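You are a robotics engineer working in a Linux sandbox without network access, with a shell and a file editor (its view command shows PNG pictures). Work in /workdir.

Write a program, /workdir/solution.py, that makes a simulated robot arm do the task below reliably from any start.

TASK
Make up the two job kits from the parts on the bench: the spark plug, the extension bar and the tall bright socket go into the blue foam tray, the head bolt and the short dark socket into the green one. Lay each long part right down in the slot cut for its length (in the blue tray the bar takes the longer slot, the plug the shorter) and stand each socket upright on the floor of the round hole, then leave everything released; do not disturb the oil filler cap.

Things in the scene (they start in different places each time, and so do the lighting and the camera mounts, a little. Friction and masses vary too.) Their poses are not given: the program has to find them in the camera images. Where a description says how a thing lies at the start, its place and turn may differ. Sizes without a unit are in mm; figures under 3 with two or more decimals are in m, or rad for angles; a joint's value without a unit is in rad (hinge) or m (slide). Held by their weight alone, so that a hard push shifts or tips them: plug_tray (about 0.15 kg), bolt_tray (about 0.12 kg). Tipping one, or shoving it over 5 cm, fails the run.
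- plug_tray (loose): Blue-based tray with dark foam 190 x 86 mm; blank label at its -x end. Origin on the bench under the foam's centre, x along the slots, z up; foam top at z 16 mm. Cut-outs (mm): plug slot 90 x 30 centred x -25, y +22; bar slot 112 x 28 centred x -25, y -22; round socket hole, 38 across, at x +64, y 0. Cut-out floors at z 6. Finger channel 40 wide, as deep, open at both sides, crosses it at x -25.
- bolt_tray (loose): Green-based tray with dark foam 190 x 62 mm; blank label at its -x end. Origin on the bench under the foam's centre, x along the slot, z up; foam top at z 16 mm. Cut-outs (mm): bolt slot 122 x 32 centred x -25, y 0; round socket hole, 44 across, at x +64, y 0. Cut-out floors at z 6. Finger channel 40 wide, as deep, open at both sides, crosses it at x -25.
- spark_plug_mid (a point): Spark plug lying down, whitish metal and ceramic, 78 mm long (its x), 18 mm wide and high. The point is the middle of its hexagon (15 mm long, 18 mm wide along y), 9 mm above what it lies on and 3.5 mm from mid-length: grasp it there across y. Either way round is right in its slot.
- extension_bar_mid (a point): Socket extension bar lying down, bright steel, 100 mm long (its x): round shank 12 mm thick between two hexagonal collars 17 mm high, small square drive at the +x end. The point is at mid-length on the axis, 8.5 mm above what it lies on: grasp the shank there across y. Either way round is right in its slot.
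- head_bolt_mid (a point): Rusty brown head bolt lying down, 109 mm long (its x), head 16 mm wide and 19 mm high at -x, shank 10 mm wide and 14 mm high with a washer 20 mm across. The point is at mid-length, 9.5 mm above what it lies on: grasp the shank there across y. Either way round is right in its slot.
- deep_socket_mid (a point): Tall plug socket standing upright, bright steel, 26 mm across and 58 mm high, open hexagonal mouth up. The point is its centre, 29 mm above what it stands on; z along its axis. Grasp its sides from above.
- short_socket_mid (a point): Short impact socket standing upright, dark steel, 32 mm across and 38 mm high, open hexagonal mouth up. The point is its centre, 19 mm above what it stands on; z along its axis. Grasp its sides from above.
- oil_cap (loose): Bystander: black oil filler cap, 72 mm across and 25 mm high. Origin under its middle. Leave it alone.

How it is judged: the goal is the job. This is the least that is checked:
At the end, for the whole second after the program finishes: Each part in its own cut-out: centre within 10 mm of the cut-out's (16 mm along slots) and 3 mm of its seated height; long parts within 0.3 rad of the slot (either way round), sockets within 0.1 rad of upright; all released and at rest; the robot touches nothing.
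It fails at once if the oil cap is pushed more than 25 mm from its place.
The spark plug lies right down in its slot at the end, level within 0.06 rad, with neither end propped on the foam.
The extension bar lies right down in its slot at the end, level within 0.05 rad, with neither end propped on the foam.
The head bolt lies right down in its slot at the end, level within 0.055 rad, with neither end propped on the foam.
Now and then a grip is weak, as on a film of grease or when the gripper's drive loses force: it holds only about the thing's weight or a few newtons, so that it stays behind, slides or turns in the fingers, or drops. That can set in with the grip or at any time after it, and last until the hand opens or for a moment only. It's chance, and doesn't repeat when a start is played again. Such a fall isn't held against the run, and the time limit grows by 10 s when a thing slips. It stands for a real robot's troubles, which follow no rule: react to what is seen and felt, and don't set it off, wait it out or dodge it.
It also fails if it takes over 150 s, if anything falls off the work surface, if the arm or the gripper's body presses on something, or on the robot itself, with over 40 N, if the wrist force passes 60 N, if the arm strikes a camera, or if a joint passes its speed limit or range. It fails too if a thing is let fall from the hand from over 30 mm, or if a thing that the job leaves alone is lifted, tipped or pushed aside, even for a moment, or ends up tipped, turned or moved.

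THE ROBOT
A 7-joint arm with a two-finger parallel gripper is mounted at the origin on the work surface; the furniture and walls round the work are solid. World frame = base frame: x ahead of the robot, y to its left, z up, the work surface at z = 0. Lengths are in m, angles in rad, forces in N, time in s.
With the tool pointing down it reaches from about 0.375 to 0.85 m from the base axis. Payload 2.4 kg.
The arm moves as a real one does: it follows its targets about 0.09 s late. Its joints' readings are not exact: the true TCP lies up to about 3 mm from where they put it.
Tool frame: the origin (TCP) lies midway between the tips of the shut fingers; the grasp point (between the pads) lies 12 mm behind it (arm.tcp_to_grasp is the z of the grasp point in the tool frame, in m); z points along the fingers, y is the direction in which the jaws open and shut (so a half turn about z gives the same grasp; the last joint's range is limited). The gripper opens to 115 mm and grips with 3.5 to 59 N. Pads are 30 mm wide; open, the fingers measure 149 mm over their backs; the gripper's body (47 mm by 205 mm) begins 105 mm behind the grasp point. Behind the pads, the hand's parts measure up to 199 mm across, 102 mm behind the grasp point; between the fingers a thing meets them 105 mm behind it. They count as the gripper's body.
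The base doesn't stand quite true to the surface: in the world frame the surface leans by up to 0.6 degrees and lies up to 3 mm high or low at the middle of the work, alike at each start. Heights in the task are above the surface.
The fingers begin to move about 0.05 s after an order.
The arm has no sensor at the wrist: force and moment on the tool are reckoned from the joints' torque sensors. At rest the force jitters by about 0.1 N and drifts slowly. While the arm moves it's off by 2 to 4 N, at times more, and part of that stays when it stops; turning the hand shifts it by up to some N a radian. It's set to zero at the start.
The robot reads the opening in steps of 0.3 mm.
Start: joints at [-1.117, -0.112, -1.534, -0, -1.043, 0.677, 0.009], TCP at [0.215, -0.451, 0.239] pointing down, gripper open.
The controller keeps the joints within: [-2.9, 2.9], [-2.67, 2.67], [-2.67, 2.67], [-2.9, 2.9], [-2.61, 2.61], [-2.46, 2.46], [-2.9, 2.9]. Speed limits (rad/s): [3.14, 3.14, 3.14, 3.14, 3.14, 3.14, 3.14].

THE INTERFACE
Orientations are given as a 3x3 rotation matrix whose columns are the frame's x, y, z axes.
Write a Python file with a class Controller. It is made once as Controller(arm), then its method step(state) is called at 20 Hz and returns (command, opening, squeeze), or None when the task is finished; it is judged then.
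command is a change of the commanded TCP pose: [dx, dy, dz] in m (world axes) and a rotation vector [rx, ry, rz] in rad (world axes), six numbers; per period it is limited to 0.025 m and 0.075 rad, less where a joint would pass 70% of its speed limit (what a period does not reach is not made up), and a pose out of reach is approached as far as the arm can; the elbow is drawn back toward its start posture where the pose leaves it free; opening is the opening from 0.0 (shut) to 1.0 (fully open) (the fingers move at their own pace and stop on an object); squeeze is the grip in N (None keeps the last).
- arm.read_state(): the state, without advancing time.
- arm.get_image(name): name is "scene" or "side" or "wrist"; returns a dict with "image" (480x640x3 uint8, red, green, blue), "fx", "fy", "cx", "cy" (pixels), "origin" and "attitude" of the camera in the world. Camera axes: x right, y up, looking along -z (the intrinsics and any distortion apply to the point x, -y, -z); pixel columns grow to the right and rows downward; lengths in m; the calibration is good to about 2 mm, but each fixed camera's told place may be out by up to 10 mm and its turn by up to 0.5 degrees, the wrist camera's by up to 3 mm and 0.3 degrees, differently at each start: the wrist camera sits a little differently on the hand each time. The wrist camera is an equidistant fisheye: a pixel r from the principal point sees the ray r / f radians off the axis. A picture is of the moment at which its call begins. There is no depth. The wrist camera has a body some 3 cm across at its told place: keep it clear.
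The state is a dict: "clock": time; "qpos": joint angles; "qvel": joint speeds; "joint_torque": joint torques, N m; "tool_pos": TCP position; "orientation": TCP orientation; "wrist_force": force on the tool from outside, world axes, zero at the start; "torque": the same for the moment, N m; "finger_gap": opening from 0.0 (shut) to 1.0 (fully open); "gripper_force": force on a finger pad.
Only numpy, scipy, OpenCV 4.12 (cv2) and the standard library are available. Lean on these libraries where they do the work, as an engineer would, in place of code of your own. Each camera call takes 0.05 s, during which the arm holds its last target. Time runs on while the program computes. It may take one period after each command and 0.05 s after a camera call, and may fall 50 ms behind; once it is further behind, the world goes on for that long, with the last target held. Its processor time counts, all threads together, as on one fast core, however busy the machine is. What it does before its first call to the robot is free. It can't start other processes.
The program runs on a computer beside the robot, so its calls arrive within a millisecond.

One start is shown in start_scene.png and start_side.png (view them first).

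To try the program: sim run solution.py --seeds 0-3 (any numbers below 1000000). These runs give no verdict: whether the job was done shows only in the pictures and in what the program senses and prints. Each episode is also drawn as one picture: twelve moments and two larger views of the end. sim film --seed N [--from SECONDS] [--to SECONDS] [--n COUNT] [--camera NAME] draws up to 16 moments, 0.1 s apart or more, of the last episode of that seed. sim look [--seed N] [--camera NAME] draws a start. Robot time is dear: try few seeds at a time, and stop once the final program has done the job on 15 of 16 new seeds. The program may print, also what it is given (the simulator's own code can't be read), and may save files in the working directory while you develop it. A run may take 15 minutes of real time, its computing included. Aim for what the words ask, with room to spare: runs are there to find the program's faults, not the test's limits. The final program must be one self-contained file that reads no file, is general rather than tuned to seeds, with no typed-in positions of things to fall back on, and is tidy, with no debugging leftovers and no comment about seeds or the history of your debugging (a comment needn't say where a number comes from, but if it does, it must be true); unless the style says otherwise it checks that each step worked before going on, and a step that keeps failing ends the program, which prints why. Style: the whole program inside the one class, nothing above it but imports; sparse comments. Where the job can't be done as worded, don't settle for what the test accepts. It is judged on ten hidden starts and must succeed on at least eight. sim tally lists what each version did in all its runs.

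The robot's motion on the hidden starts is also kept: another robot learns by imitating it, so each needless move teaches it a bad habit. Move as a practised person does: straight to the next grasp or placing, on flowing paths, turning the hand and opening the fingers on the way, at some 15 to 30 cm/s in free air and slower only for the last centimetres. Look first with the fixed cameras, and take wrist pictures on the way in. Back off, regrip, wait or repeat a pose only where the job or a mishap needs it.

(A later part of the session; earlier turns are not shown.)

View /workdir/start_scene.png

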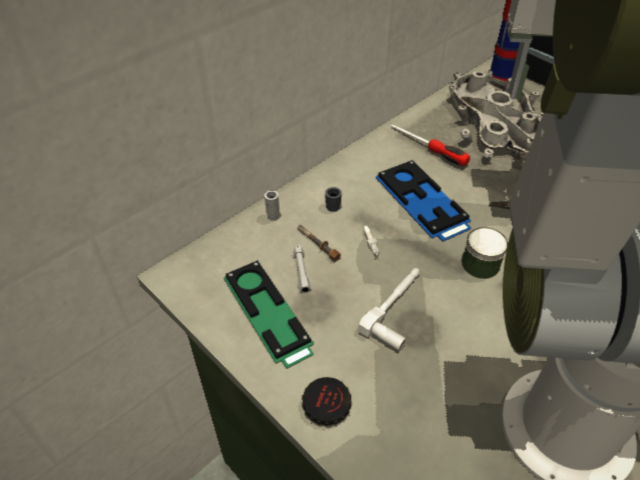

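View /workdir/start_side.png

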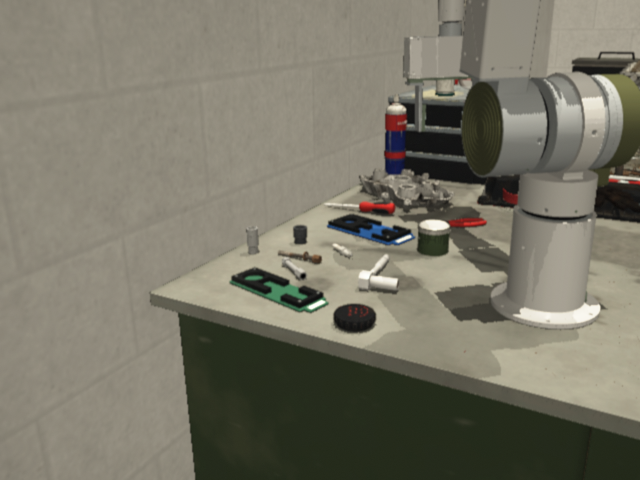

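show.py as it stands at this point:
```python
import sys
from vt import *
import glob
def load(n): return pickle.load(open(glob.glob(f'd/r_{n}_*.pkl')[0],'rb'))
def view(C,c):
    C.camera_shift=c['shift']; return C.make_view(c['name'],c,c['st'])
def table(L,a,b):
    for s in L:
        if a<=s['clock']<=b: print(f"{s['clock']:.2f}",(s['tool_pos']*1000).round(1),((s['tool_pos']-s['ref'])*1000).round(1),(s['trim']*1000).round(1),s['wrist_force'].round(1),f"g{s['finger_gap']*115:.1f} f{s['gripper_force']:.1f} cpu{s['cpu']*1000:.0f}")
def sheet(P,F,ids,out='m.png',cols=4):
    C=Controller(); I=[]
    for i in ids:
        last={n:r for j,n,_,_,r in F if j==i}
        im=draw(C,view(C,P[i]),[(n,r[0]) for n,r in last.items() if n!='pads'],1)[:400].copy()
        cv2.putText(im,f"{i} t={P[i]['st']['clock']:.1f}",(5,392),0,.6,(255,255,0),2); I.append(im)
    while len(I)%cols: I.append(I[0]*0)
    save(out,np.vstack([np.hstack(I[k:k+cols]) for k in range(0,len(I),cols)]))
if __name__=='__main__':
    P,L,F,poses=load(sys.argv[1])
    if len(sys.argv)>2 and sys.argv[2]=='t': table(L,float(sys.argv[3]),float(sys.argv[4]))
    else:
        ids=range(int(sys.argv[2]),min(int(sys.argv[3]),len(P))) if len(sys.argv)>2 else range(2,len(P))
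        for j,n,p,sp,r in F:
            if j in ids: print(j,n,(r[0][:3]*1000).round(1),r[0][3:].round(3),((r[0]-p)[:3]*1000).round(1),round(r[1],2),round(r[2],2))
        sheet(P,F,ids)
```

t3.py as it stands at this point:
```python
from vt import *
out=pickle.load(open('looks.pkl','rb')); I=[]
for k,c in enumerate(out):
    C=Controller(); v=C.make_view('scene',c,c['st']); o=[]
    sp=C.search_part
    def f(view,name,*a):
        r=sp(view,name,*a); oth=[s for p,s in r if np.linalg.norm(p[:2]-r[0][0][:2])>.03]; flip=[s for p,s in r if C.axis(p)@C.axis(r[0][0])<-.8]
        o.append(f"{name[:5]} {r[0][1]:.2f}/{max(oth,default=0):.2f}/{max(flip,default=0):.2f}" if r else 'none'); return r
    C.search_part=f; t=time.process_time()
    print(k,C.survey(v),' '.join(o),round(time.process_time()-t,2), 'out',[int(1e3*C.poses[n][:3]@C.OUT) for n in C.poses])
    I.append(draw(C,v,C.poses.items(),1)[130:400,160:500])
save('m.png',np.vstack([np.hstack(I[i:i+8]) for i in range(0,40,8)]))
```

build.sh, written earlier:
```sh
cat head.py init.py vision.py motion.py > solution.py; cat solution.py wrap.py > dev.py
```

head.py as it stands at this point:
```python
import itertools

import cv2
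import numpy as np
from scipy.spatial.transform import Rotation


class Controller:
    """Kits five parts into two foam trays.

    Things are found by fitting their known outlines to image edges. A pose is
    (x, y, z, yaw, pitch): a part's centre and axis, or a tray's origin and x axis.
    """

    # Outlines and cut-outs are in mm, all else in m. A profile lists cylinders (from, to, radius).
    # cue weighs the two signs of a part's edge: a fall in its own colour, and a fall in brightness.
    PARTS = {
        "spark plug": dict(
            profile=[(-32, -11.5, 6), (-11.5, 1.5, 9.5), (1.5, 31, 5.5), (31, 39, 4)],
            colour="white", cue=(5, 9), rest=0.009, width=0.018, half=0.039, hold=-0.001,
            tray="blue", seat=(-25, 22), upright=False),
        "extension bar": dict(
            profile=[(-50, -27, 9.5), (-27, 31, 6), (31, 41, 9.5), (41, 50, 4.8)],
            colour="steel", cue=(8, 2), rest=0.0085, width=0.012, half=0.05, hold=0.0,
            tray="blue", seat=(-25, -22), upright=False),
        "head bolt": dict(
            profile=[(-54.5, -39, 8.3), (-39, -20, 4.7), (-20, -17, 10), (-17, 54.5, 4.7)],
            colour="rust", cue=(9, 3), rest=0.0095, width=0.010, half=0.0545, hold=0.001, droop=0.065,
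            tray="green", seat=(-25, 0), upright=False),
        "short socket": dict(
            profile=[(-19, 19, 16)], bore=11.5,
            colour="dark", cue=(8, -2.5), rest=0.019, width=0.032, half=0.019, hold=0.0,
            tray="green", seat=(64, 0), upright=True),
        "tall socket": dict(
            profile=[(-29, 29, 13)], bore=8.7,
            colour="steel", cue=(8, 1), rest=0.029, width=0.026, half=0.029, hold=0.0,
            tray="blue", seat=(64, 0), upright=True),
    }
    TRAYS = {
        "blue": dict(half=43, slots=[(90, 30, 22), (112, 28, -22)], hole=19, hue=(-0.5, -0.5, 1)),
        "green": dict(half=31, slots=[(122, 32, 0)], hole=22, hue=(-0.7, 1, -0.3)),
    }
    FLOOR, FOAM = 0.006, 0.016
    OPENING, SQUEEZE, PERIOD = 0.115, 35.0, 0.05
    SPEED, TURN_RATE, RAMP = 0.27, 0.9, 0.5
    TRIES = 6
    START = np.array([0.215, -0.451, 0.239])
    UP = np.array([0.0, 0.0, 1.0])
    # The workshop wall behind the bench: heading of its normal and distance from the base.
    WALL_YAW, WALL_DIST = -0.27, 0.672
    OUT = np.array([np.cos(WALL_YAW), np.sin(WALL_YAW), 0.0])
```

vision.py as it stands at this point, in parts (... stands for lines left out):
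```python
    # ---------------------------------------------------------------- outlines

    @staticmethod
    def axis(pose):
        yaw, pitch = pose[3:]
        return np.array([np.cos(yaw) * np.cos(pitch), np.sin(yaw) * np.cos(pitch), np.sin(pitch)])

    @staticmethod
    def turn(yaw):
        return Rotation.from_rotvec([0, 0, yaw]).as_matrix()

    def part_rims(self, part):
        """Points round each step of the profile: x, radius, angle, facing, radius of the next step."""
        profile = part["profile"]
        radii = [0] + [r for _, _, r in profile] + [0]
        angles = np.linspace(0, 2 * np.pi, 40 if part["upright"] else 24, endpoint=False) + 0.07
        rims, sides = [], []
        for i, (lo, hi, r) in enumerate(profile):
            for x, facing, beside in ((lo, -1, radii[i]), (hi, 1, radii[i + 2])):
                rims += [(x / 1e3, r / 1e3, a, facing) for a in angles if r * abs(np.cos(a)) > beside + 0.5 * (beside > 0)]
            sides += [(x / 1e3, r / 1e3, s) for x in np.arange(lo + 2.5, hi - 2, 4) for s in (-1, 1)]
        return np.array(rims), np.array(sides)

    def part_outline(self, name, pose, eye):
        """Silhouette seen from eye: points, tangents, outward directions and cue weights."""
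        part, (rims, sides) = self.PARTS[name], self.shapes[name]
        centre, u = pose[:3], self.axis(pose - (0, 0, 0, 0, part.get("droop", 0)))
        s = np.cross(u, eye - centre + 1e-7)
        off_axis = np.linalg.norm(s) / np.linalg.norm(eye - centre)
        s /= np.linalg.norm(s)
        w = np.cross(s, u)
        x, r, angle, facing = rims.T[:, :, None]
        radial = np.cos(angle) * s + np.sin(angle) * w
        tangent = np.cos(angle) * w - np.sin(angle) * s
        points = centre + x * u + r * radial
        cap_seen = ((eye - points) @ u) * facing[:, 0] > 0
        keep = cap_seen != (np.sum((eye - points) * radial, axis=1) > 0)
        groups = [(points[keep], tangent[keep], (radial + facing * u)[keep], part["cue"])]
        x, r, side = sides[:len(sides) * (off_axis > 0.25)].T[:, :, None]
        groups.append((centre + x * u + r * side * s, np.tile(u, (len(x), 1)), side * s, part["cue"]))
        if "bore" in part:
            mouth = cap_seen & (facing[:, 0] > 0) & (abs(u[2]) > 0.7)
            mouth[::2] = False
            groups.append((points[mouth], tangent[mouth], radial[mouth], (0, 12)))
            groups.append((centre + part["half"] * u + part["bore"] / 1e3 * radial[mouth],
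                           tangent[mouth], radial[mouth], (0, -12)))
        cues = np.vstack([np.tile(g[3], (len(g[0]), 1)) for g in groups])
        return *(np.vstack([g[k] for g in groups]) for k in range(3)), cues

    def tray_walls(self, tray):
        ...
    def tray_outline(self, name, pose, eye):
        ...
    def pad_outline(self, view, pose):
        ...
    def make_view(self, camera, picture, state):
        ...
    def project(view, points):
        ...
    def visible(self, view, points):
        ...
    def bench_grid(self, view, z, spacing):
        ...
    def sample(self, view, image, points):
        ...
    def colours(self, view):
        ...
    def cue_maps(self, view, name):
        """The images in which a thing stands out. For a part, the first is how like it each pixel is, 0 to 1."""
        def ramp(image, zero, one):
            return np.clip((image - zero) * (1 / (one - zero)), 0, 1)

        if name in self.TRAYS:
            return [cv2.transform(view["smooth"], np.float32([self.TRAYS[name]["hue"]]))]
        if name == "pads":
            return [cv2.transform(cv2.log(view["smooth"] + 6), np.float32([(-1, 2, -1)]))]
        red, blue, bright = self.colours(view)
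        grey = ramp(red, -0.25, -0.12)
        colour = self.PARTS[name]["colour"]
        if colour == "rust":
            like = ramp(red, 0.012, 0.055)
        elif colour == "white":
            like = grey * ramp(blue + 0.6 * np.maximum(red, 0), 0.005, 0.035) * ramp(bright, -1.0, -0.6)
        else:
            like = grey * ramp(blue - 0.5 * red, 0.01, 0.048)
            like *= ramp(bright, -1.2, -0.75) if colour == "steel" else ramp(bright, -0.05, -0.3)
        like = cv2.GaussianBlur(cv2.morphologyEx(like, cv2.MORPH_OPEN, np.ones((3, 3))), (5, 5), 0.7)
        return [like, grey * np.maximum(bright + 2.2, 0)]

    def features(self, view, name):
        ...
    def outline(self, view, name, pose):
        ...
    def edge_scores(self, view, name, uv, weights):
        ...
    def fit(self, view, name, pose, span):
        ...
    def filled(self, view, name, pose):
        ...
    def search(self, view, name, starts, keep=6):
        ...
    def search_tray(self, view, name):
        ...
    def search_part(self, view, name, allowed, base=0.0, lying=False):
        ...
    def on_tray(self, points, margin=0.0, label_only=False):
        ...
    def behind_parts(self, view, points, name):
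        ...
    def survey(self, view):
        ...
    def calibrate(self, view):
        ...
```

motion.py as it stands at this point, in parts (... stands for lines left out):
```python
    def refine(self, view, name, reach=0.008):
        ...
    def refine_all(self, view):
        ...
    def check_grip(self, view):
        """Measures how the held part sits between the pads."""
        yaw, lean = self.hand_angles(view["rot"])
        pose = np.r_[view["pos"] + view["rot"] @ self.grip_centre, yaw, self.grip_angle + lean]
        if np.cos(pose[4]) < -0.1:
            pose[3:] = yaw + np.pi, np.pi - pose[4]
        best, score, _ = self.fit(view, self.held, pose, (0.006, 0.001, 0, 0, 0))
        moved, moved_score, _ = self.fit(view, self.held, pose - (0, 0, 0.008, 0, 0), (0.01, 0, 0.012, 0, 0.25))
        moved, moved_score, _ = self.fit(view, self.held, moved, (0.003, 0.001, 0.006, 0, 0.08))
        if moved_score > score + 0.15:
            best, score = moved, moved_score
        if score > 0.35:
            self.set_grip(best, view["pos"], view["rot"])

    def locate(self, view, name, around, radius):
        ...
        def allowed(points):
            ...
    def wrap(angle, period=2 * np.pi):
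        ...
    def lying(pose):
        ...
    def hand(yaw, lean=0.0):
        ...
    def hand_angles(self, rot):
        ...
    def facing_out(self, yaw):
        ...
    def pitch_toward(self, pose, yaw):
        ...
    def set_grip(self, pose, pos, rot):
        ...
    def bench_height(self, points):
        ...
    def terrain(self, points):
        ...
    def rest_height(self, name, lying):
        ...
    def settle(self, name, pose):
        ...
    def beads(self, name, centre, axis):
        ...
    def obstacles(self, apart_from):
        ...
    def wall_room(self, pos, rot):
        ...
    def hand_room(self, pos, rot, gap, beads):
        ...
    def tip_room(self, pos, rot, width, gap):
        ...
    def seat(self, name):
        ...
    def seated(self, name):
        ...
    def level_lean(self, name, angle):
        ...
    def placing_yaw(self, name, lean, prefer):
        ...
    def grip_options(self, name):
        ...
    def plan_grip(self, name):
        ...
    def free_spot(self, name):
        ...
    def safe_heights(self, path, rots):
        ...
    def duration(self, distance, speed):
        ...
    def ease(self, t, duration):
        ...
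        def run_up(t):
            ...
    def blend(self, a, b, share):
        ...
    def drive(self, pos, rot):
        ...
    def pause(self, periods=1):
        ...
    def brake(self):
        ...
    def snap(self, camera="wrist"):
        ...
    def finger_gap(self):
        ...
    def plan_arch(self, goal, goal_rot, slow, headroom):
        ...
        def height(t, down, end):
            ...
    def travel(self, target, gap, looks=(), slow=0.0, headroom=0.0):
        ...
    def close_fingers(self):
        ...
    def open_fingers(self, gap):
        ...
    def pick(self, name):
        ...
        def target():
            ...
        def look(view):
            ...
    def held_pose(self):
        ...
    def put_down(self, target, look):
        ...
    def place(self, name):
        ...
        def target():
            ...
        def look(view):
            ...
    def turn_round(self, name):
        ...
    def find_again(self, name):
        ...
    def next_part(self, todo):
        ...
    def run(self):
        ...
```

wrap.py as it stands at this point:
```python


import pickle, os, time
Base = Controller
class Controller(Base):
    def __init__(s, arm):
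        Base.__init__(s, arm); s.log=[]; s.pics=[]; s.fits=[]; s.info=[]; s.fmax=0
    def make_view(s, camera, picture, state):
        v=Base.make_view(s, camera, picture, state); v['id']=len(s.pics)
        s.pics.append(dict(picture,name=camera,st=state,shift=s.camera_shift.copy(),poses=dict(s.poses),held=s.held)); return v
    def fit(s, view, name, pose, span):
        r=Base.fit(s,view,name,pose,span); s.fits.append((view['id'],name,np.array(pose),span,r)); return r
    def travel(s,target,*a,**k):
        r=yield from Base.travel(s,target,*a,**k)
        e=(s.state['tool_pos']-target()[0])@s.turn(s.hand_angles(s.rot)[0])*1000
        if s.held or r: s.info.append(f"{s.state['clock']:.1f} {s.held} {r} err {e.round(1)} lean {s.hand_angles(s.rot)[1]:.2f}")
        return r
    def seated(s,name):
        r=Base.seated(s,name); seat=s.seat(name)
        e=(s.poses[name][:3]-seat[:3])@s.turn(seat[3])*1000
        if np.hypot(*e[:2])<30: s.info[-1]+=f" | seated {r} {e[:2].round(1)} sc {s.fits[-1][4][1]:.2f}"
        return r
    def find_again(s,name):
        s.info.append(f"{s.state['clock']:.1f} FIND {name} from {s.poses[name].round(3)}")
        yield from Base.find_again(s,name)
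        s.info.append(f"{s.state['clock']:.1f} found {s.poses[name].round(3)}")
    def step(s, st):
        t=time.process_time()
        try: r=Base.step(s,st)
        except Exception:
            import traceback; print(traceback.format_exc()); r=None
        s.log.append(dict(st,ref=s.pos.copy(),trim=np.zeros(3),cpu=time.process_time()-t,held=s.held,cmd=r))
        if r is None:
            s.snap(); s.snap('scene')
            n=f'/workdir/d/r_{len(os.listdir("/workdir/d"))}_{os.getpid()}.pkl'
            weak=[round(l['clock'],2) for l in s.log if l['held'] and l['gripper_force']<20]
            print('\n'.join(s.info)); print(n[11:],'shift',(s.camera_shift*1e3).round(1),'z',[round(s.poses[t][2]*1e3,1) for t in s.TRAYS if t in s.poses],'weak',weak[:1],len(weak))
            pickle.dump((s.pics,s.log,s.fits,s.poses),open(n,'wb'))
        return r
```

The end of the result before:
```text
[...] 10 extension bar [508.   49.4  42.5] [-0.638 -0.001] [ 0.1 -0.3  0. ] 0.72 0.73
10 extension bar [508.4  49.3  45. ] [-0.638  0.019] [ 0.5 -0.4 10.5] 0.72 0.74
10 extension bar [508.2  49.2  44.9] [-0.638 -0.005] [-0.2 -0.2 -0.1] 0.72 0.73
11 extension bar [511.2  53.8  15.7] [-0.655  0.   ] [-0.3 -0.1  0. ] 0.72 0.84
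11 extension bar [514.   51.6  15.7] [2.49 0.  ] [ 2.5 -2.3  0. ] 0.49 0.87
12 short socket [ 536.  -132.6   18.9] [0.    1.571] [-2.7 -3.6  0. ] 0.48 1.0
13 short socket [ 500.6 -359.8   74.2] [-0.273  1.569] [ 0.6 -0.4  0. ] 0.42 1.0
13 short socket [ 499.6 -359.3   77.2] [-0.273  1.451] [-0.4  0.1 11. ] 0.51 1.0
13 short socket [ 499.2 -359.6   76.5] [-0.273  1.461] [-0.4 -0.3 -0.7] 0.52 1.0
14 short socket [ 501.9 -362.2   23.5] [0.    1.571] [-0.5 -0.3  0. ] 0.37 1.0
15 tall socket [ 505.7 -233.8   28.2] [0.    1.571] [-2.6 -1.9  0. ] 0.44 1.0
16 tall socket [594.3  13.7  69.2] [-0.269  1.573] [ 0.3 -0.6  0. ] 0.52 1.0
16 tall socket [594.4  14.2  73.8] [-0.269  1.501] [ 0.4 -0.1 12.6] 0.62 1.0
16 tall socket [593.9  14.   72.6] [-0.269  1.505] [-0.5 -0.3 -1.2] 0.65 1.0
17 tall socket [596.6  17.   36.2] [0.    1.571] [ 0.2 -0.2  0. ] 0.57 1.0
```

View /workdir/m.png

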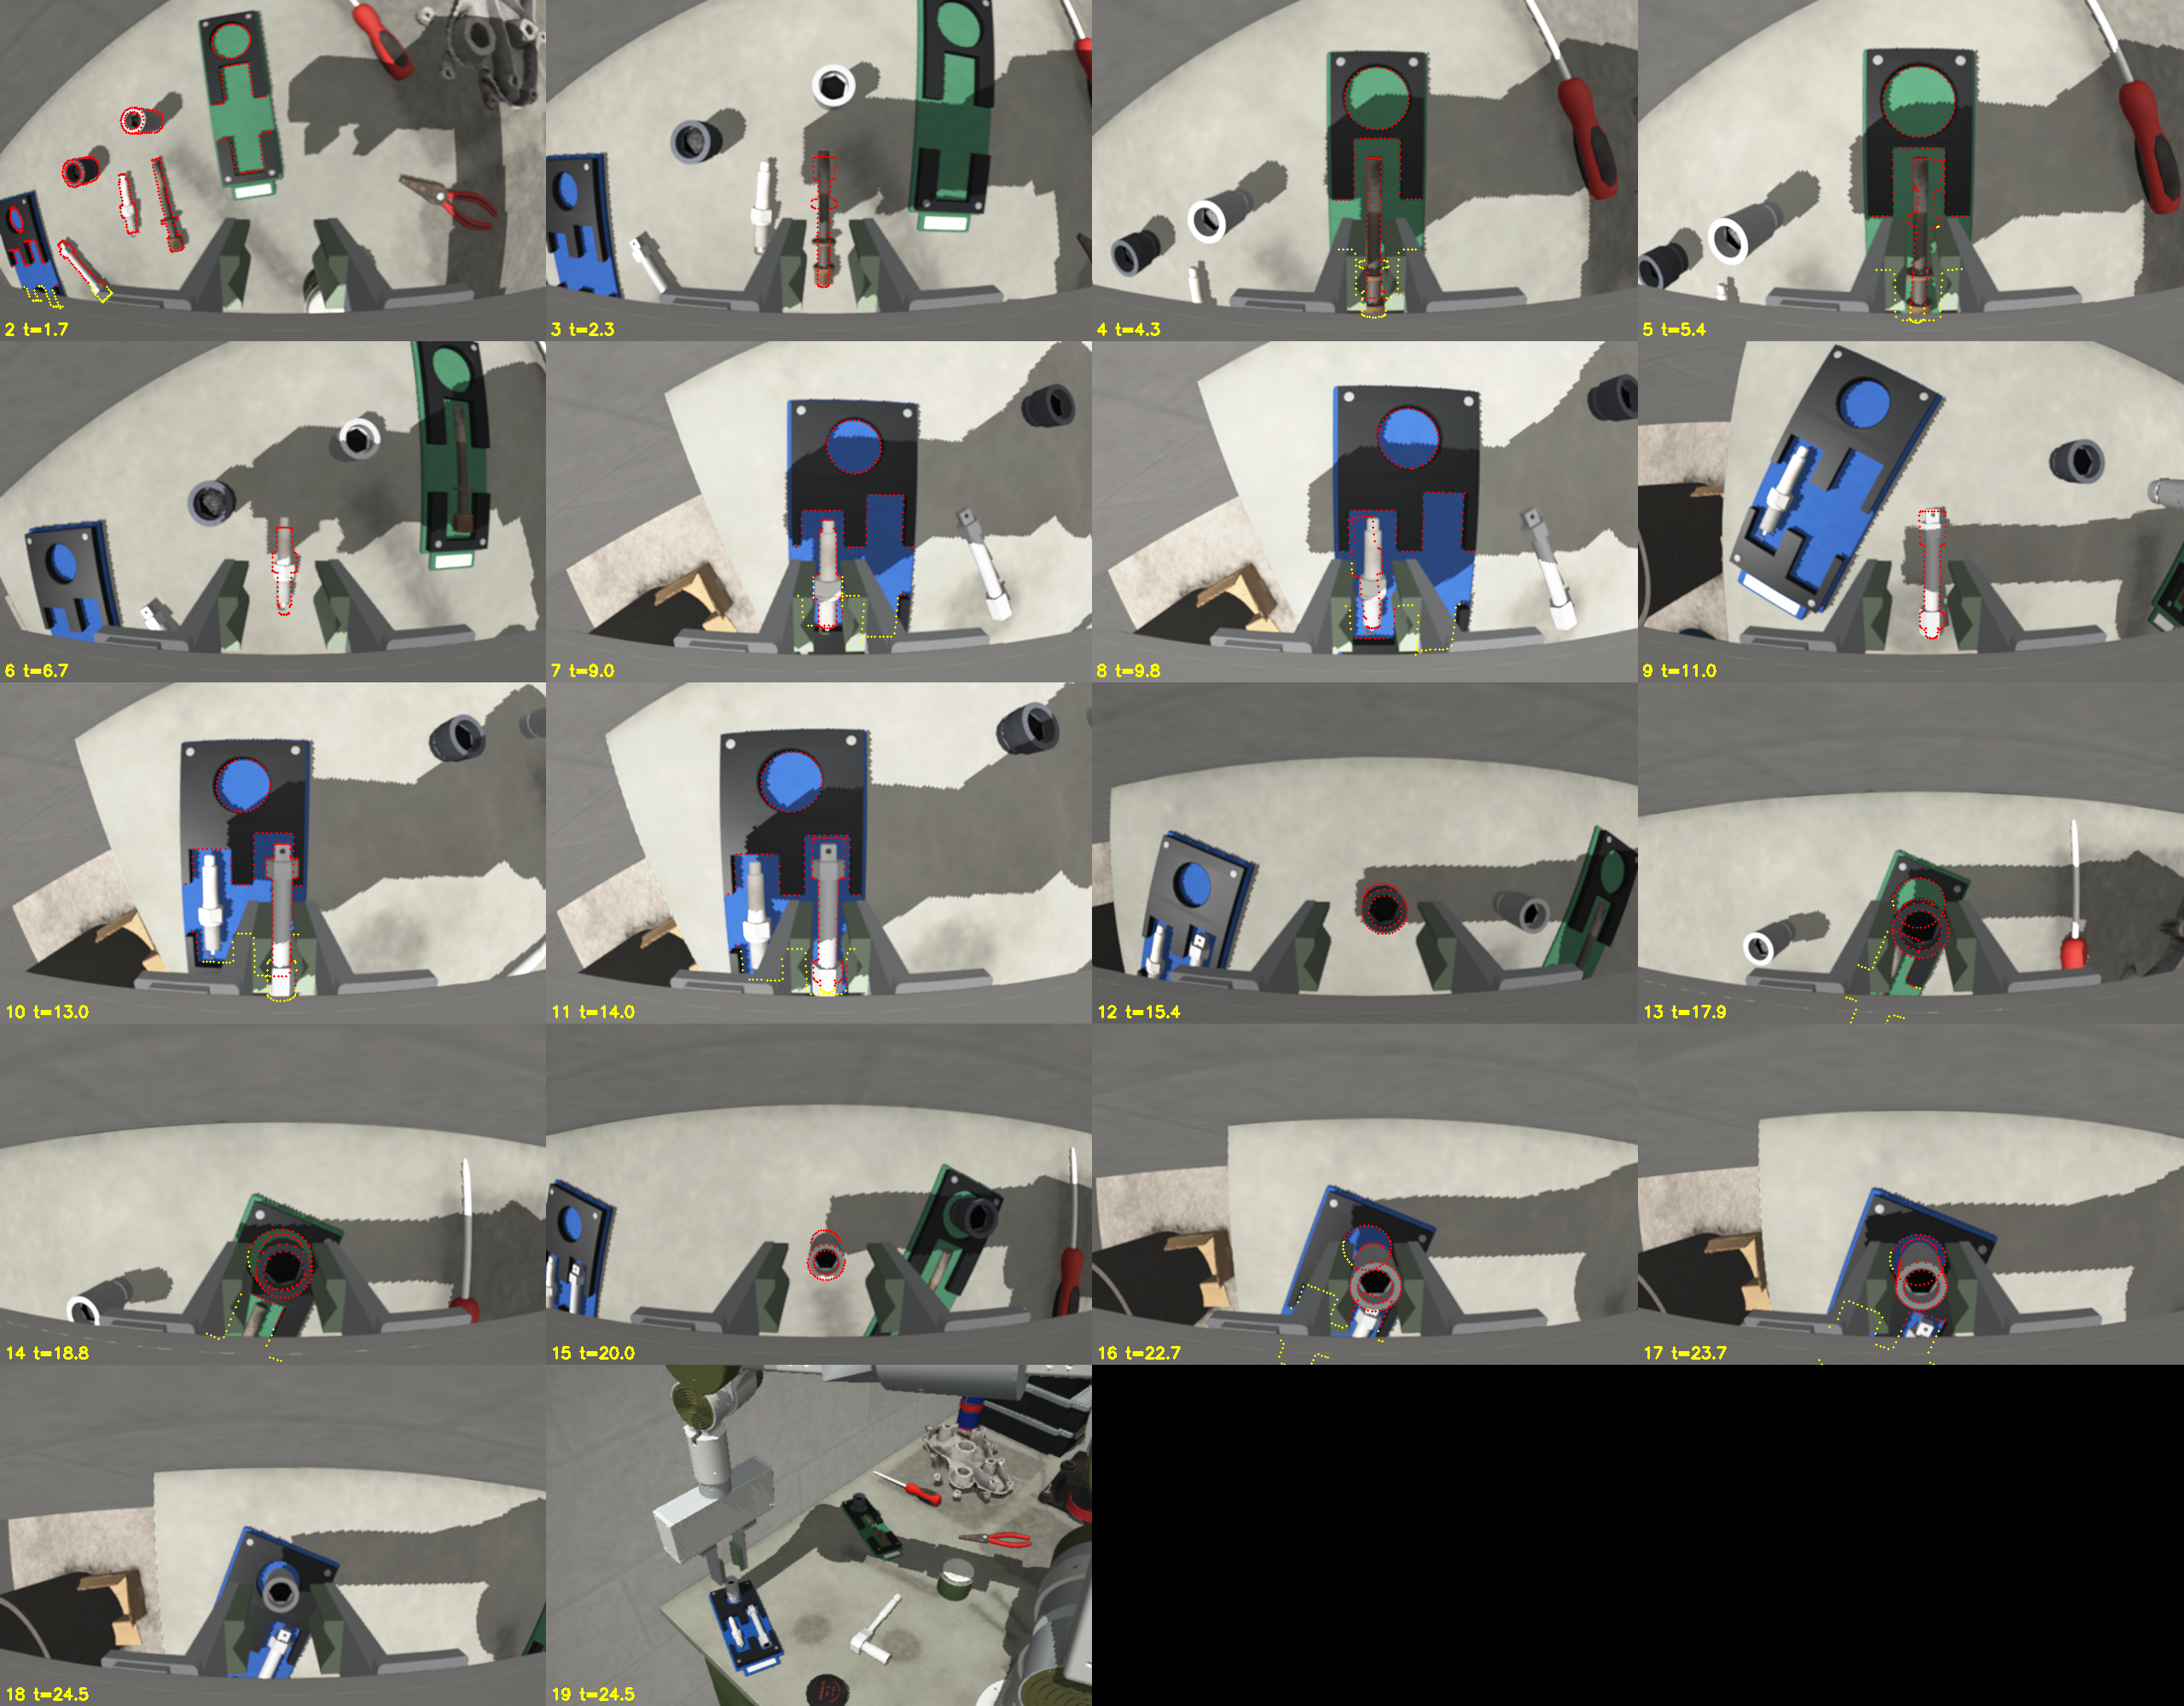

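```bash
cd /workdir; cat > t6.py <<'E'
from show import *
C=Controller(); I=[]
P,L,F,_=load(7)
for j,n in ((5,'tall socket'),(4,'tall socket'),(5,'short socket'),(8,'short socket'),(11,'short socket'),(14,'tall socket')):
    C.poses=dict(P[j]['poses']); v=view(C,P[j]); p,s,f=C.fit(v,n,C.poses[n],(.01,.01,0,0,0))
    d=v['origin']-p[:3]; e=np.cross(d,[0,0,1]); e/=np.linalg.norm(e)
    U,Z=np.meshgrid(np.arange(-.025,.025,.0001),np.arange(.045,-.045,-.0001))
    uv=C.project(v,p[:3]+U[...,None]*e+Z[...,None]*[0,0,1]); im=cv2.remap(v['image'],uv,None,2)
    im=(255*(im/255.)**.6).astype(np.uint8)
    for k in range(0,900,50): cv2.line(im,(0,k),(40,k),(255,0,0),1)
    for k in range(0,500,50): cv2.line(im,(k,860),(k,900),(255,0,0),1)
    I.append(im)
save('m.png',np.hstack(I[:5]))
E
python3 t6.py
```

View /workdir/m.png

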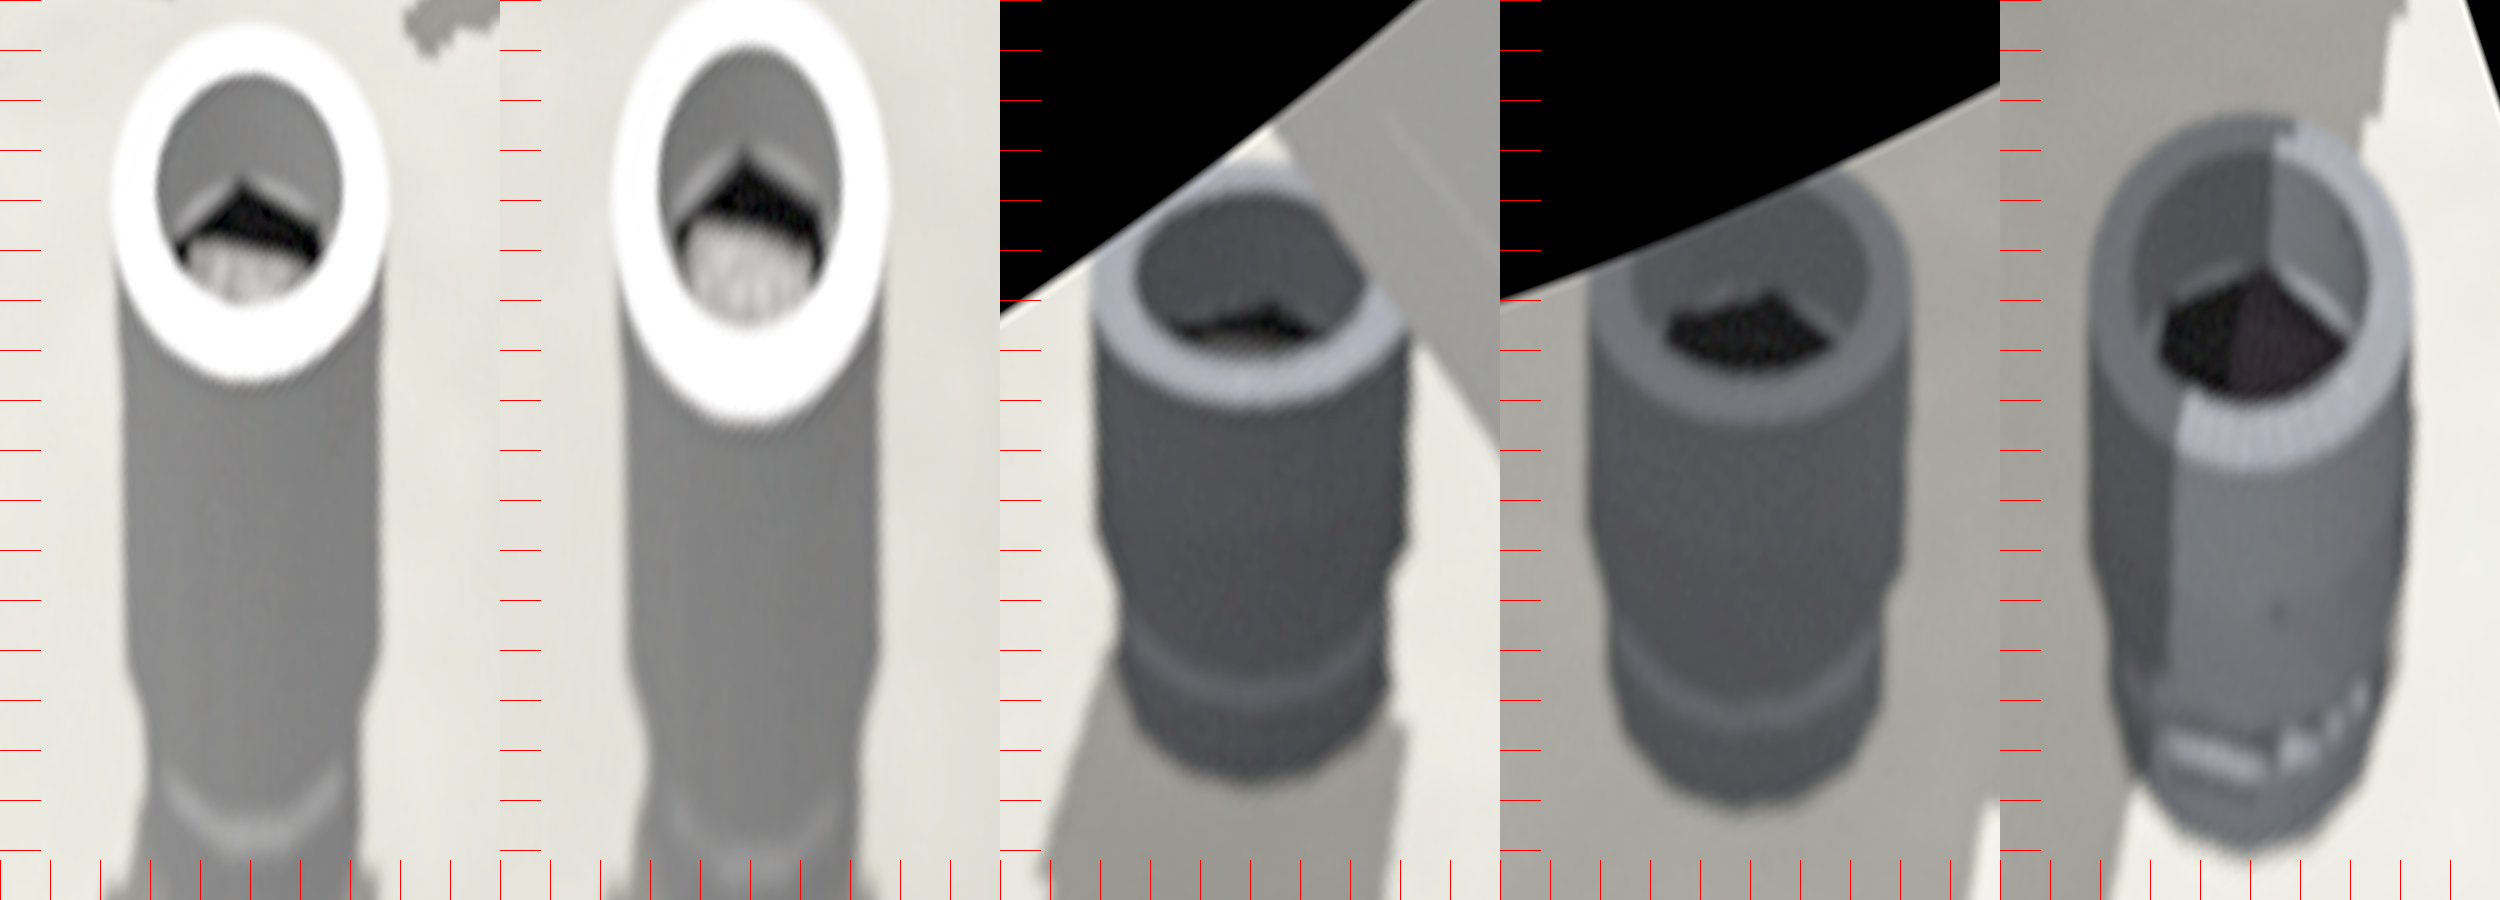

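```bash
cd /workdir; python3 - <<'E'
s=open('head.py').read()
s=s.replace("profile=[(-29, 29, 13)], bore=8.7","profile=[(-29, -15, 10.7), (-15, 29, 13)], bore=9.1").replace("profile=[(-19, 19, 16)], bore=11.5","profile=[(-19, -6, 13.6), (-6, 19, 16)], bore=11.6")
open('head.py','w').write(s)
s=open('vision.py').read()
s=s.replace('"""Points round each step of the profile: x, radius, angle, facing, radius of the next step."""','"""Points round the steps of a profile (x, radius, angle, facing) and along it (x, radius, side)."""')
s=s.replace("for a in angles if r * abs(np.cos(a)) > beside + 0.5 * (beside > 0)]","for a in angles if r > beside]")
s=s.replace('''        groups = [(points[keep]''','''        keep &= ~self.inside_silhouette(part, (points - centre) @ np.c_[u, s, w], (eye - centre) @ np.c_[u, s, w])
        groups = [(points[keep]''')
s=s.replace('''        groups.append((centre + x * u + r * side * s,''','''        groups.append((centre + x * u + r * side * s,''')
s=s.replace('''mouth = cap_seen & (facing[:, 0] > 0) & (abs(u[2]) > 0.7)''','''mouth = cap_seen & (facing[:, 0] > 0) & (off_axis < 0.9)''')
s=s.replace('''    def part_outline(''','''    @staticmethod
    def inside_silhouette(part, points, eye):
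        """Which lines of sight, given in the part's frame, pass through one of its cylinders."""
        lo, hi, r = np.transpose(part["profile"])[:, :, None] / 1e3
        sight = points - eye
        first, last = ((x - eye[0]) / (sight[:, 0] + 1e-9) for x in (lo + 0.0003, hi - 0.0003))
        nearest = -(sight[:, 1:] @ eye[1:]) / np.sum(sight[:, 1:] ** 2, axis=1)
        nearest = np.clip(nearest, np.minimum(first, last), np.maximum(first, last))
        return np.any(np.linalg.norm(eye[1:] + nearest[..., None] * sight[:, 1:], axis=2) < r - 0.0008, axis=0)

    def part_outline(''')
s=s.replace('''            like = grey * ramp(blue + 0.6 * np.maximum(red, 0), 0.005, 0.035) * ramp(bright, -1.0, -0.6)
''','''            stands_out = cv2.morphologyEx(bright, cv2.MORPH_TOPHAT, np.ones((49, 49) if view["wrist"] else (19, 19)))
            tint = blue + 0.6 * np.maximum(red, 0) + 0.02 * ramp(stands_out, 0.1, 0.3)
            like = grey * ramp(tint, 0.01, 0.04) * ramp(bright, -1.0, -0.6)
''')
open('vision.py','w').write(s)
E
sh build.sh; python3 t3.py | awk '{print $2,$4,$6,$8,$10,$12}' > o.txt; for k in 2 3 6; do sort -k$k o.txt | head -3; echo; done; cat > t7.py <<'E'
from show import *
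import collections
C=Controller(); D=collections.defaultdict(list)
for run in sys.argv[1:]:
  P,L,F,_=load(run); done=set()
  for j,n,p,sp,r in F:
    if j>1 and n in C.PARTS and (j,n) not in done:
        done.add((j,n)); C.poses=dict(P[j]['poses']); v=view(C,P[j]); q,s,f=C.fit(v,n,p,sp)
        if f<.5: continue
        o=f"{s:.2f}"
        if P[j]['held']==n:
            m,ms,_=C.fit(v,n,p-(0,0,.008,0,0),(0.01,0,0.012,0,0.25)); m,ms,_=C.fit(v,n,m,(.003,.001,.006,0,.08)); o=f"H{s:.2f}>{ms:.2f}({(m-p)[2]*1e3:.0f},{(m-p)[4]:.2f})"
        D[n].append(o)
for n in D: print(n,*D[n])
E
python3 t7.py 5 6 7
```

```text
None 0.52/0.13/0.00 0.62/0.26/0.00 0.62/0.28/0.43 0.64/0.29/0.55 0.67/0.26/0.60
None 0.53/0.20/0.00 0.65/0.24/0.00 0.63/0.28/0.45 0.66/0.31/0.54 0.66/0.23/0.58
None 0.55/0.13/0.00 0.55/0.23/0.00 0.53/0.24/0.37 0.62/0.27/0.56 0.59/0.25/0.53

None 0.56/0.25/0.00 0.49/0.22/0.00 0.54/0.26/0.39 0.68/0.26/0.58 0.53/0.27/0.46
None 0.61/0.20/0.00 0.49/0.28/0.00 0.53/0.25/0.31 0.68/0.26/0.57 0.64/0.38/0.57
None 0.62/0.20/0.00 0.53/0.16/0.00 0.58/0.30/0.37 0.67/0.27/0.54 0.61/0.26/0.53

None 0.56/0.25/0.00 0.49/0.22/0.00 0.54/0.26/0.39 0.68/0.26/0.58 0.53/0.27/0.46
None 0.55/0.13/0.00 0.55/0.23/0.00 0.53/0.24/0.37 0.62/0.27/0.56 0.59/0.25/0.53
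None 0.58/0.17/0.00 0.58/0.28/0.00 0.63/0.31/0.41 0.70/0.36/0.59 0.59/0.39/0.53

tall socket 0.69 0.56 H0.56>0.58(3,-0.02) 0.62 0.64 0.68 H0.70>0.74(4,-0.04) 0.72 0.65 0.59 H0.61>0.63(3,-0.02) 0.66
short socket 0.65 0.53 H0.42>0.44(7,0.32) 0.61 0.65 0.65 0.64 0.61 H0.53>0.60(2,-0.09) 0.50 0.55 0.65 0.58 H0.50>0.53(1,-0.08) 0.50
head bolt 0.60 0.56 H0.42>0.50(-14,-0.31) 0.53 0.59 0.57 H0.36>0.41(-27,-0.04) 0.40 0.40 0.65 0.65 H0.50>0.54(-11,-0.19) 0.53
extension bar 0.67 0.67 H0.72>0.74(5,0.01) 0.74 0.69 0.61 0.66 0.69 H0.73>0.74(2,0.02) 0.76 0.70 0.66 0.68 H0.71>0.71(3,0.01) 0.71
spark plug 0.54 0.54 H0.77>0.81(-6,-0.09) 0.68 0.63 0.42 0.51 H0.78>0.83(-6,-0.05) 0.72 0.85 0.53 0.48 H0.67>0.80(-8,-0.03) 0.49
```

```bash
cd /workdir; python3 - <<'E'
s=open('motion.py').read()
s=s.replace('''        moved, moved_score, _ = self.fit(view, self.held, pose - (0, 0, 0.008, 0, 0), (0.01, 0, 0.012, 0, 0.25))
        moved, moved_score, _ = self.fit(view, self.held, moved, (0.003, 0.001, 0.006, 0, 0.08))
''','''        sink = 0.012 * self.PARTS[self.held]["upright"]
        moved = self.fit(view, self.held, pose - (0, 0, 0.7 * sink, 0, 0), (0.01, 0, sink, 0, 0.25))[0]
        moved, moved_score, _ = self.fit(view, self.held, moved, (0.003, 0.001, sink / 2, 0, 0.08))
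''')
open('motion.py','w').write(s)
s=open('wrap.py').read()
s=s.replace("sc {s.fits[-1][4][1]:.2f}","sc {max(f[4][1] for f in s.fits[-2:] if f[1]==name or f is s.fits[-1]):.2f}").replace("s.log if l['held'] and l['gripper_force']<20]","s.log if l['held'] and l['gripper_force']<20]").replace("round(s.poses[t][2]*1e3,1)","round(float(s.poses[t][2]*1e3),1)")
s=s.replace("    def find_again","""    def set_grip(s,*a):
        old=s.grip_centre,s.grip_angle; Base.set_grip(s,*a)
        import sys
        if sys._getframe(1).f_code.co_name=='check_grip' and (np.linalg.norm(old[0]-s.grip_centre)>.002 or abs(s.wrap(old[1]-s.grip_angle))>.02):
            s.info.append(f"{s.state['clock']:.1f} GRIP moved {((s.grip_centre-old[0])*1e3).round(1)} {s.grip_angle-old[1]:.2f}")
    def find_again""")
s=s.replace("l['held'] and l['gripper_force']<20]","l['held'] and l['gripper_force']<20 and l['cmd'] and l['cmd'][1]==0]")
open('wrap.py','w').write(s)
E
sh build.sh; sim run dev.py --seeds 3-12 | grep -v drawn
```

```text
seed 3: ran (25.68 s, 0.38 s of it while the program computed)
  peaks (forces smoothed over 0.04 s; joint_speed as a share of its limit): {'wrist_N': 6.81, 'joint_speed': 0.41}
  printed:
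    Both kits are made up.
    4.8 extension bar touched err [ 1.3 -0.4  1.8] lean 0.00 | seated True [ 0.9 -0.3] sc 0.73
    9.4 head bolt touched err [ 1.1 -0.2  0.9] lean 0.00 | seated True [0.8 0.3] sc 0.47
    14.1 spark plug None err [ 0.5 -0.6 -0.1] lean 0.00 | seated True [ 0.5 -0.3] sc 0.61
    18.5 tall socket touched err [ 1.5 -0.6  1.3] lean 0.10 | seated True [ 1.6 -0.5] sc 0.66
    23.4 short socket touched err [ 1.3 -0.2  1.5] lean 0.00 | seated True [1.2 0.2] sc 0.48
    r_8_2278.pkl shift [0.5 0.7 1.5] z [0.4, 2.4] weak [12.48] 31
seed 4: ran (26.71 s, 0.41 s of it while the program computed)
  peaks (forces smoothed over 0.04 s; joint_speed as a share of its limit): {'wrist_N': 10.17, 'joint_speed': 0.39}
  printed:
    Both kits are made up.
    5.3 extension bar touched err [1.  0.5 1.7] lean 0.00 | seated True [0.7 0.5] sc 0.68
    9.5 head bolt touched err [-0.1  0.1  5.2] lean 0.00 | seated True [-0.9  0.4] sc 0.42
    14.2 spark plug touched err [1.1 0.4 1.3] lean 0.00 | seated True [1.7 0.4] sc 0.51
    19.4 short socket touched err [ 1.9 -1.5  2.6] lean 0.20 | seated True [ 2.4 -1.1] sc 0.60
    24.4 tall socket touched err [1.7 0.1 1.1] lean 0.25 | seated True [1.5 0.6] sc 0.74
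    r_10_2279.pkl shift [ 1.4  0.8 -2.2] z [2.8, -0.7] weak [7.76] 2
seed 5: ran (26.92 s, 0.42 s of it while the program computed)
  peaks (forces smoothed over 0.04 s; joint_speed as a share of its limit): {'wrist_N': 9.27, 'joint_speed': 0.25}
  printed:
    Both kits are made up.
    4.9 spark plug touched err [ 1.2 -0.1  1.1] lean 0.00 | seated True [2.  0.2] sc 0.38
    9.8 head bolt touched err [1.1 0.4 1.9] lean 0.00 | seated True [0.2 0.9] sc 0.46
    14.6 extension bar touched err [ 0.8 -0.9  0.7] lean 0.00 | seated True [ 0.2 -1.1] sc 0.66
    19.6 short socket touched err [1.6 0.1 1.7] lean 0.25 | seated True [1.3 0.5] sc 0.71
    24.6 tall socket touched err [ 1.6 -0.5  2.8] lean 0.00 | seated True [ 1.5 -0.5] sc 0.58
    r_11_2280.pkl shift [ 2.6  1.4 -0.1] z [-1.1, 1.2] weak [22.42] 1
seed 6: ran (25.65 s, 0.4 s of it while the program computed)
  peaks (forces smoothed over 0.04 s; joint_speed as a share of its limit): {'wrist_N': 8.32, 'joint_speed': 0.35}
  printed:
    Both kits are made up.
    5.2 head bolt touched err [ 1.1 -0.4  1.8] lean 0.00 | seated True [0.3 0.1] sc 0.51
    9.8 spark plug touched err [0.8 0.2 0.5] lean -0.00 | seated True [1.7 0.2] sc 0.68
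    13.8 extension bar touched err [0.9 0.3 1.4] lean 0.00 | seated True [0.4 0.3] sc 0.73
    18.6 tall socket touched err [1.7 0.1 1.2] lean 0.35 | seated True [1.8 0.4] sc 0.63
    22.7 GRIP moved [-0.3  0.  -0.4] -0.06
    23.3 short socket touched err [ 2.  -0.1  2.6] lean 0.11 | seated True [ 2.3 -0.3] sc 0.52
    r_9_2283.pkl shift [0.3 1.6 3. ] z [0.9, -2.1] weak [] 0
seed 7: ran (27.19 s, 0.39 s of it while the program computed)
  peaks (forces smoothed over 0.04 s; joint_speed as a share of its limit): {'wrist_N': 7.39, 'joint_speed': 0.31}
  printed:
    Both kits are made up.
    5.1 extension bar touched err [ 1.1 -0.9  1.4] lean 0.00 | seated True [ 0.7 -1.1] sc 0.58
    10.0 head bolt touched err [0.8 0.6 1.6] lean 0.00 | seated True [-0.   0.8] sc 0.55
    14.8 spark plug None err [ 1.  -0.5  0.4] lean 0.00 | seated True [ 1.2 -0.3] sc 0.58
    19.6 short socket touched err [3.1 0.5 2.6] lean 0.25 | seated True [3. 1.] sc 0.73
    24.8 tall socket None err [ 0.9 -0.1  0.1] lean 0.05 | seated True [ 1.5 -0.5] sc 0.50
    r_13_2318.pkl shift [ 0.1 -0.   1.1] z [0.1, 0.9] weak [] 0
seed 8: ran (25.74 s, 0.34 s of it while the program computed)
  peaks (forces smoothed over 0.04 s; joint_speed as a share of its limit): {'wrist_N': 8.77, 'joint_speed': 0.33}
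  printed:
    Both kits are made up.
    4.6 head bolt touched err [ 0.8 -0.1  1.1] lean 0.00 | seated True [ 0.1 -0.5] sc 0.53
    9.5 spark plug touched err [1.4 0.3 1.1] lean 0.00 | seated True [3.2 0.4] sc 0.43
    13.3 extension bar touched err [1.  0.2 1.6] lean 0.00 | seated True [ 1.  -0.4] sc 0.73
    18.5 short socket touched err [ 0.6 -0.9  0.6] lean 0.20 | seated True [ 0.6 -0.9] sc 0.52
    23.4 tall socket touched err [ 1.6 -0.1  2.6] lean 0.00 | seated True [ 1.  -0.1] sc 0.58
    r_14_2326.pkl shift [-0.4 -0.3  1.3] z [1.5, 1.0] weak [] 0
seed 9: ran (27.4 s, 0.4 s of it while the program computed)
  peaks (forces smoothed over 0.04 s; joint_speed as a share of its limit): {'wrist_N': 7.1, 'joint_speed': 0.39}
  printed:
    Both kits are made up.
    5.7 head bolt touched err [0.6 0.6 0.7] lean 0.00 | seated True [-1.   1.1] sc 0.29
    10.2 spark plug touched err [ 1.1 -0.6  1.6] lean 0.00 | seated True [ 1.4 -1.2] sc 0.70
    15.1 extension bar touched err [ 1.  -0.6  1.1] lean 0.00 | seated True [ 0.9 -1. ] sc 0.74
    20.1 short socket touched err [1.1 0.9 1.6] lean 0.10 | seated True [1.2 0.4] sc 0.50
    25.1 tall socket touched err [ 1.1 -0.5  0.9] lean 0.10 | seated True [ 1.  -0.9] sc 0.70
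    r_15_2334.pkl shift [0.7 2.  1.5] z [-1.2, 1.0] weak [] 0
seed 10: ran (25.55 s, 0.4 s of it while the program computed)
  peaks (forces smoothed over 0.04 s; joint_speed as a share of its limit): {'wrist_N': 8.83, 'joint_speed': 0.37}
  printed:
    Both kits are made up.
    5.4 extension bar touched err [0.4 0.4 0.1] lean 0.00 | seated True [0.2 0.2] sc 0.76
    9.6 head bolt touched err [ 1.1 -0.5  3.5] lean 0.00 | seated True [ 0.4 -0.6] sc 0.53
    14.1 spark plug touched err [1.1 0.3 1.4] lean 0.00 | seated True [1.5 0.9] sc 0.68
    18.4 tall socket touched err [1.1 0.4 1. ] lean 0.05 | seated True [1.3 0.5] sc 0.65
    23.2 short socket touched err [ 1.6 -0.2  1.7] lean 0.05 | seated True [ 1.3 -0.7] sc 0.50
    r_12_2337.pkl shift [-1.2 -1.2 -0.9] z [1.7, -1.2] weak [] 0
seed 11: ran (34.93 s, 0.78 s of it while the program computed)
  peaks (forces smoothed over 0.04 s; joint_speed as a share of its limit): {'wrist_N': 9.03, 'joint_speed': 0.42}
  printed:
    The short socket slipped from the fingers.
    Both kits are made up.
    5.3 spark plug touched err [0.  0.7 0.3] lean 0.00 | seated True [-0.2  1.2] sc 0.69
    9.6 head bolt touched err [1.5 0.3 9.8] lean 0.00
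    10.0 head bolt None err [ 0.5 -0.  -2.2] lean 0.00
    10.7 head bolt touched err [ 2.5 -1.1  9.1] lean 0.00 | seated True [ 1.7 -1.3] sc 0.56
    14.9 extension bar touched err [0.9 0.1 1.9] lean 0.00 | seated True [0.3 0.5] sc 0.74
    17.9 short socket lost err [-57.4 321.9  29.8] lean 0.05
    17.9 FIND short socket from [ 0.573 -0.1    0.052  0.     1.571]
    19.3 found [ 0.567 -0.098  0.019  0.     1.571] | seated True [-0.3  1. ] sc 0.00 | seated True [0.3 0.5] sc 0.00 | seated False [ 0.6 -6.5] sc 0.00
    23.0 head bolt touched err [ 0.8 -0.   0.3] lean 0.00 | seated True [-0.4  0.2] sc 0.55
    27.8 tall socket touched err [1.  0.2 1.2] lean 0.00 | seated True [0.8 0.3] sc 0.68
    32.6 short socket touched err [ 1.1 -1.3  1.6] lean 0.05 | seated True [ 1.3 -1. ] sc 0.50
    r_17_2351.pkl shift [-1.9  1.6 -0.2] z [1.0, -1.5] weak [8.66] 7
seed 12: ran (25.8 s, 0.35 s of it while the program computed)
  peaks (forces smoothed over 0.04 s; joint_speed as a share of its limit): {'wrist_N': 8.22, 'joint_speed': 0.3}
  printed:
    Both kits are made up.
    5.5 head bolt touched err [0.4 0.8 1.3] lean 0.00 | seated True [1.8 0.7] sc 0.46
    9.9 extension bar touched err [ 1.4 -0.7  2.4] lean 0.00 | seated True [ 0.9 -0.5] sc 0.72
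    14.4 spark plug touched err [ 1.3 -0.2  1.5] lean 0.00 | seated True [ 1.7 -0.3] sc 0.68
    18.7 tall socket touched err [ 1.8 -1.2  3.5] lean 0.30 | seated True [ 3.4 -0.7] sc 0.56
    23.5 short socket touched err [ 1.4 -0.3  1.4] lean 0.05 | seated True [ 1.4 -0. ] sc 0.49
    r_16_2360.pkl shift [1.3 0.3 2.7] z [-0.5, 1.7] weak [17.2] 2
10 run
```

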